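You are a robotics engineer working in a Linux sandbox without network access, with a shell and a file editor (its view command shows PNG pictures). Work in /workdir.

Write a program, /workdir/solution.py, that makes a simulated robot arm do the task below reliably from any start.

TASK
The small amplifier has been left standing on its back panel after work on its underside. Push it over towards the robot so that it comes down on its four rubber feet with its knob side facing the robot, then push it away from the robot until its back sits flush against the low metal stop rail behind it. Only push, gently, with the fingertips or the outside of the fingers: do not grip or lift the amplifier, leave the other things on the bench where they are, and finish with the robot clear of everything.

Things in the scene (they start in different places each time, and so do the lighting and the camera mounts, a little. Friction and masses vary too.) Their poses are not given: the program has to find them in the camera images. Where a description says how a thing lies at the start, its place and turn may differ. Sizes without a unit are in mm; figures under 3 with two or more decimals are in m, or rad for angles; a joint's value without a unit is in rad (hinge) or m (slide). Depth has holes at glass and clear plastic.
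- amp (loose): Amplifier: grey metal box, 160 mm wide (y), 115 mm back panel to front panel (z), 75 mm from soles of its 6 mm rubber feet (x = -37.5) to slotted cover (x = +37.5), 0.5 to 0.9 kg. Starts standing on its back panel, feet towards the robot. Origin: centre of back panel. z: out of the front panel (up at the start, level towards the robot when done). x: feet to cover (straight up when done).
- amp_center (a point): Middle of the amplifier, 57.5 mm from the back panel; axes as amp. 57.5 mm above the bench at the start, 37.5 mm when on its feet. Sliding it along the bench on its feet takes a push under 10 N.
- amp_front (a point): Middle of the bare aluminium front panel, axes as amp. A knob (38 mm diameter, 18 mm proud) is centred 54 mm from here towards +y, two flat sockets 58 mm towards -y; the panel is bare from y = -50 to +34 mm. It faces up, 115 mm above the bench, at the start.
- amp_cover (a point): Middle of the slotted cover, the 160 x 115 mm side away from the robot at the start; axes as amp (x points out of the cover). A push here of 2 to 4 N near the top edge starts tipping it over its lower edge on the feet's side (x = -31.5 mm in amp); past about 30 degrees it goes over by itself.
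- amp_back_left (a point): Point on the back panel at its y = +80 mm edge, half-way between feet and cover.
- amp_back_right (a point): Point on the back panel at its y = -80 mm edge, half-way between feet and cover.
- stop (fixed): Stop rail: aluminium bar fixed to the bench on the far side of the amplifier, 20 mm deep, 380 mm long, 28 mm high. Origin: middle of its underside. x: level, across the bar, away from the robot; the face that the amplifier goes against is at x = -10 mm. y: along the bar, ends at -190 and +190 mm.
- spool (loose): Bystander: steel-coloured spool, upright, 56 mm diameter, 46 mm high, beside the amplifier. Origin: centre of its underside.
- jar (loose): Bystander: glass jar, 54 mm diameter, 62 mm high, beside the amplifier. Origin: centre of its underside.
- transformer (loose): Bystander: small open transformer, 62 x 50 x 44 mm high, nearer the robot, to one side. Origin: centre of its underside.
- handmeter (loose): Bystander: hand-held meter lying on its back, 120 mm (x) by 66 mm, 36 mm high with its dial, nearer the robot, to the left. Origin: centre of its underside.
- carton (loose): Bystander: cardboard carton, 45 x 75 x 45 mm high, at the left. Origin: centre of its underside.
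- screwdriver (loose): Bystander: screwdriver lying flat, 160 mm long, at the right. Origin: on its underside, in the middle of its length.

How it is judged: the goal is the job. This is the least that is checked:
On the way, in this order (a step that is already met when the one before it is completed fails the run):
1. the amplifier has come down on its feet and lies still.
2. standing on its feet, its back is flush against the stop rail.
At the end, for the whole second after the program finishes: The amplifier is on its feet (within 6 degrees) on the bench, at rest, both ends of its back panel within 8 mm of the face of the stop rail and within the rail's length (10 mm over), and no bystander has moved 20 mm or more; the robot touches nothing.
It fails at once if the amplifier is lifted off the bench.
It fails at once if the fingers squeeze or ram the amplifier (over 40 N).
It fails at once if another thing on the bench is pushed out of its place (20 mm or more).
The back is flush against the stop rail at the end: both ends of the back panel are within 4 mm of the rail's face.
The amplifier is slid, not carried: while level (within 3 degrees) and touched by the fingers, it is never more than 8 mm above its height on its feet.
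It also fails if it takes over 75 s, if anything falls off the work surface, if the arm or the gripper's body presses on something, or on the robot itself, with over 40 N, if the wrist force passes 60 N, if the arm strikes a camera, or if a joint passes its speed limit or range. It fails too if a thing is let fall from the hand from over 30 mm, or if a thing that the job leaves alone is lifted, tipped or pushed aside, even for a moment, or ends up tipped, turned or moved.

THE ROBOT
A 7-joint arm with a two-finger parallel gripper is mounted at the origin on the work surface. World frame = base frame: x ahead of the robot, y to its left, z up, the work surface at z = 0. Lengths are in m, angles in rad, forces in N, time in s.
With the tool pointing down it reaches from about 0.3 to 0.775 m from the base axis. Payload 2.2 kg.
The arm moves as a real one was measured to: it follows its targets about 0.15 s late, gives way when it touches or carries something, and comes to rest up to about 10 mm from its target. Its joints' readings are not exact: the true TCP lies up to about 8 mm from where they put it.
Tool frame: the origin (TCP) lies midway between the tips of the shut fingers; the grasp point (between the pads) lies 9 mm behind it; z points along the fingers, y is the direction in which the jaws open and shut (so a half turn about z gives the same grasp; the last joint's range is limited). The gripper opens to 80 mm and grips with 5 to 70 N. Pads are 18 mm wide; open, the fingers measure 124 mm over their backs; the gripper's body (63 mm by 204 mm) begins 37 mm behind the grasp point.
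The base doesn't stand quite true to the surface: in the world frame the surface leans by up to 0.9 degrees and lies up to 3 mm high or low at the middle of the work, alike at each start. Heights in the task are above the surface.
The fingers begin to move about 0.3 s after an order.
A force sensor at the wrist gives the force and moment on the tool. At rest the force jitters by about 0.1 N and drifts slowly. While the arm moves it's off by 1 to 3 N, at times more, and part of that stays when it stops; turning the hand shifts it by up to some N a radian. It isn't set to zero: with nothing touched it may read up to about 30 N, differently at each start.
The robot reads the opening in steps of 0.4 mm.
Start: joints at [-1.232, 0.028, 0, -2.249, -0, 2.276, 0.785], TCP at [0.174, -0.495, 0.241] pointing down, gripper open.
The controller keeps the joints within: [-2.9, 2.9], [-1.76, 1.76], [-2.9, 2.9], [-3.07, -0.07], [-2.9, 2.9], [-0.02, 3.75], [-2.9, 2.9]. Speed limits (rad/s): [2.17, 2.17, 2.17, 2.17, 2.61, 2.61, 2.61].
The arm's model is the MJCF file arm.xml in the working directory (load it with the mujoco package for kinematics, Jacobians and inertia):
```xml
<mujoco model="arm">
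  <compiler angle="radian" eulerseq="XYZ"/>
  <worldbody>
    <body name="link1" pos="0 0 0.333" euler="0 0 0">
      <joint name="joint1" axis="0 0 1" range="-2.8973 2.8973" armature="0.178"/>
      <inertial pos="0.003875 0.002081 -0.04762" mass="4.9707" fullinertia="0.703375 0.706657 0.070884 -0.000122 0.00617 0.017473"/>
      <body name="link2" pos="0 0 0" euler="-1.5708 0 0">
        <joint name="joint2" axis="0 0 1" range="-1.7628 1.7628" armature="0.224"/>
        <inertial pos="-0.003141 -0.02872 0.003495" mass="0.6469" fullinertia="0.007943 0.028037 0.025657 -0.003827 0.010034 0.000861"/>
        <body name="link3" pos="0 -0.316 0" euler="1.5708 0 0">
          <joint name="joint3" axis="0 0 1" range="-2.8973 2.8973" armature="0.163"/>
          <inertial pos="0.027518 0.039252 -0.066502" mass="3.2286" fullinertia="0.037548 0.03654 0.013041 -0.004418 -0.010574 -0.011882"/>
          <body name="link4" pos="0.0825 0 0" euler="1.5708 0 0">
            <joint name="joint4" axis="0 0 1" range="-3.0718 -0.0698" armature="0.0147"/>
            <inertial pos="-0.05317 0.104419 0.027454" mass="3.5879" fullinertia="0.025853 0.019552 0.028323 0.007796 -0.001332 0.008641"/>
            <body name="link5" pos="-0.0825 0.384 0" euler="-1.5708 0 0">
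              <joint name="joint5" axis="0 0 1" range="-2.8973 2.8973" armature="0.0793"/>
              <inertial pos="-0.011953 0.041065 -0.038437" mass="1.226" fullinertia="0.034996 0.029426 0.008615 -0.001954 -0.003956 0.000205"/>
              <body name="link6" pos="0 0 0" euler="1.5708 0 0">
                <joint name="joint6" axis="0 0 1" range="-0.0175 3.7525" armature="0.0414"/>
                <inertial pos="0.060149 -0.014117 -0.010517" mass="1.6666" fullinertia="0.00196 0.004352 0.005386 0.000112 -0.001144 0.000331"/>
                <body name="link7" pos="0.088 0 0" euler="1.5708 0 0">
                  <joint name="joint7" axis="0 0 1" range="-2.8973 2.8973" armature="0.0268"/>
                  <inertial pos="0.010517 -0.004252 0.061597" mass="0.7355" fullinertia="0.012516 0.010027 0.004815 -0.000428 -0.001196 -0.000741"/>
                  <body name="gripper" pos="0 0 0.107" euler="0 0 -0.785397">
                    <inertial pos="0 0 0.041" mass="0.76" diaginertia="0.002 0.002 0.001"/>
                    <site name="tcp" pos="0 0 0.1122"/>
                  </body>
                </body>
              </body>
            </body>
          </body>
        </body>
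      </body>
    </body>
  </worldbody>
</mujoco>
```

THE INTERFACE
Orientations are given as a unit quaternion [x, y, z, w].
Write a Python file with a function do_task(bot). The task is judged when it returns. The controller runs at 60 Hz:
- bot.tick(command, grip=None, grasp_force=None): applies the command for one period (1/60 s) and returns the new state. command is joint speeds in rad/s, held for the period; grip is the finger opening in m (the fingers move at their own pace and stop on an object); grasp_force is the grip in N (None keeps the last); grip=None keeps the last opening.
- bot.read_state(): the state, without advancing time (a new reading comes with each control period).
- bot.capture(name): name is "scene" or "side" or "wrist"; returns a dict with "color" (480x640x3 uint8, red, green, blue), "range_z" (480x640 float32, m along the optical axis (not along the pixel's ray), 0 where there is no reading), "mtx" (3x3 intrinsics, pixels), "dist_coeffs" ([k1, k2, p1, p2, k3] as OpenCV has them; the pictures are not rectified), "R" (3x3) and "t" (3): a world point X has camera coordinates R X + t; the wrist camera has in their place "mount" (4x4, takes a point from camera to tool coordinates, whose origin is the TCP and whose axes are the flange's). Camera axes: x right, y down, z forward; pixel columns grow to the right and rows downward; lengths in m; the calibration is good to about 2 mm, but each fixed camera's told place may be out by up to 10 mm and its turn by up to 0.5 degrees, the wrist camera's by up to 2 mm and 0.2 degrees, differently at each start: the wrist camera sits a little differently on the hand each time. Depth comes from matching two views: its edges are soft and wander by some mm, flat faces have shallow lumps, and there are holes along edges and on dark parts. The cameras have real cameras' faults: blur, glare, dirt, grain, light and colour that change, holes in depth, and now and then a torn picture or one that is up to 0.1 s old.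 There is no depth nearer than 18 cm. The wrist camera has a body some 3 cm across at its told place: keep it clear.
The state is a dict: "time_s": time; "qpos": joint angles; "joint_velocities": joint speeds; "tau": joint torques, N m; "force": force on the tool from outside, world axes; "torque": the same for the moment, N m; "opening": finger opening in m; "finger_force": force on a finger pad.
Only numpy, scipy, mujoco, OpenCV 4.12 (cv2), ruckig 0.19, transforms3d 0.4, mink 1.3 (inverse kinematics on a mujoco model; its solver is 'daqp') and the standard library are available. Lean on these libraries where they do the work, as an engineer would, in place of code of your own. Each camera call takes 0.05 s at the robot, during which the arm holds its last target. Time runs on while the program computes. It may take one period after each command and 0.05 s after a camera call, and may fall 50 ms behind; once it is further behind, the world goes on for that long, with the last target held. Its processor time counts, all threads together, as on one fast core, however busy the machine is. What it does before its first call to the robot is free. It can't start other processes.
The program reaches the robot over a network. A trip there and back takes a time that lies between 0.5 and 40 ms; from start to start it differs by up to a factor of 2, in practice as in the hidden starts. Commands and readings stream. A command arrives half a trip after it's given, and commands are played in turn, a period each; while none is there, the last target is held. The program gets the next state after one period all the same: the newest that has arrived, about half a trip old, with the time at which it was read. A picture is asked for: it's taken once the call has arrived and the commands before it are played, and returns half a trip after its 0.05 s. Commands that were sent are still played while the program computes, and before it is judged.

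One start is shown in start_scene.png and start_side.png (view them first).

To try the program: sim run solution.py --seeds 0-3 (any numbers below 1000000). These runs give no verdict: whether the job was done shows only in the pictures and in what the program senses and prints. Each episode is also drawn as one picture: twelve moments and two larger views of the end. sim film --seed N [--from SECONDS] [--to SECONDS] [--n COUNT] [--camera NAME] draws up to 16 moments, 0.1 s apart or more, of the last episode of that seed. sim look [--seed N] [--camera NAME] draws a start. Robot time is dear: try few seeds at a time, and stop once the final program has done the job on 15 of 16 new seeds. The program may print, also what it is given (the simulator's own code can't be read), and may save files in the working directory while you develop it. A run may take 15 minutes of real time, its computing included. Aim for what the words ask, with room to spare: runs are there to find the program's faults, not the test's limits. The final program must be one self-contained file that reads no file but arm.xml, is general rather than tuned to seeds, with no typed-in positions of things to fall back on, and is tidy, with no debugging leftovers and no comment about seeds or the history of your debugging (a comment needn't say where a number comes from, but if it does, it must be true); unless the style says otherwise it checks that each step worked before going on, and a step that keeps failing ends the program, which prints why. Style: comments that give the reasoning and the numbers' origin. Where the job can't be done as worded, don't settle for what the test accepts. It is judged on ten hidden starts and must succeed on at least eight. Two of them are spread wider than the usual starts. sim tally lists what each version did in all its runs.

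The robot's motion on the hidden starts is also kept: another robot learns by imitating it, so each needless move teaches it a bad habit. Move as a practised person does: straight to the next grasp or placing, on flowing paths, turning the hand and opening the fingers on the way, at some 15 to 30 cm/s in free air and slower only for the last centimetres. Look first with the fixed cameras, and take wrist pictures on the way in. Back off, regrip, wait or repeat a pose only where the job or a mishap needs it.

View /workdir/start_scene.png

View /workdir/start_side.png

```bash
cd /workdir; ls -la; sim --help; cat arm.xml | head -5; nproc; python -V; pip list 2>/dev/null
```

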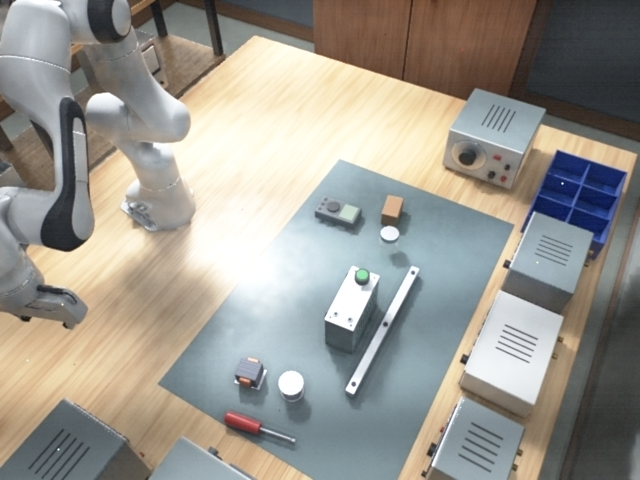

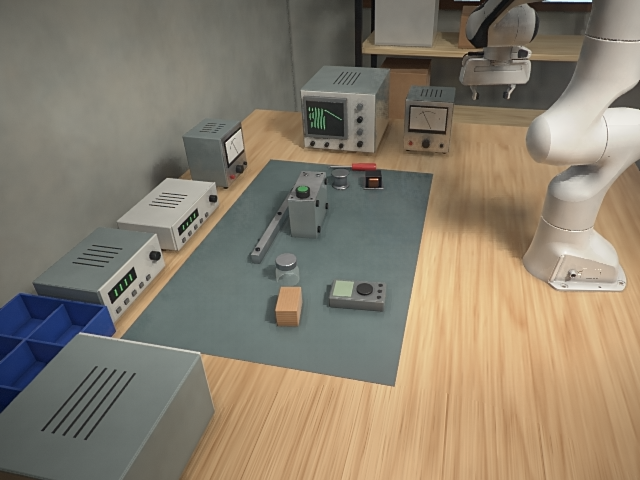

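```text
total 752
drwxr-xr-x  3 agent agent   4096 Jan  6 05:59 .
drwxr-xr-x 23 root  root    4096 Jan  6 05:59 ..
-rw-r--r--  1 agent agent   2542 Jan  1  1970 arm.xml
drwxr-xr-x  2 agent agent   4096 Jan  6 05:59 pics
-rw-r--r--  1 agent agent 398432 Jan  1  1970 start_scene.png
-rw-r--r--  1 agent agent 351393 Jan  1  1970 start_side.png
usage: sim [-h] {run,look,film,tally} ...

positional arguments:
  {run,look,film,tally}

options:
  -h, --help            show this help message and exit
<mujoco model="arm">
  <compiler angle="radian" eulerseq="XYZ"/>
  <worldbody>
    <body name="link1" pos="0 0 0.333" euler="0 0 0">
      <joint name="joint1" axis="0 0 1" range="-2.8973 2.8973" armature="0.178"/>
4
Python 3.13.15
```

```bash
cd /workdir; sim run --help; sim look --help; sim film --help; sim tally; ls pics; python -c "import matplotlib; print(matplotlib.__version__)"; python -c "import mujoco, scipy, numpy; print(mujoco.__version__, scipy.__version__, numpy.__version__)"
```

```text
usage: sim run [-h] [--seeds SEEDS] [--film] program

positional arguments:
  program

options:
  -h, --help     show this help message and exit
  --seeds SEEDS
  --film
usage: sim look [-h] [--seed SEED] [--camera CAMERA]

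options:
  -h, --help       show this help message and exit
  --seed SEED
  --camera CAMERA
usage: sim film [-h] [--seed SEED] [--from START] [--to STOP] [--n N]
                [--camera CAMERA]

options:
  -h, --help       show this help message and exit
  --seed SEED
  --from START
  --to STOP
  --n N
  --camera CAMERA
no runs yet
3.10.0 1.16.1 2.3.5
Traceback (most recent call last):
  File "<string>", line 1, in <module>
    import matplotlib; print(matplotlib.__version__)
    ^^^^^^^^^^^^^^^^^
ModuleNotFoundError: No module named 'matplotlib'
```

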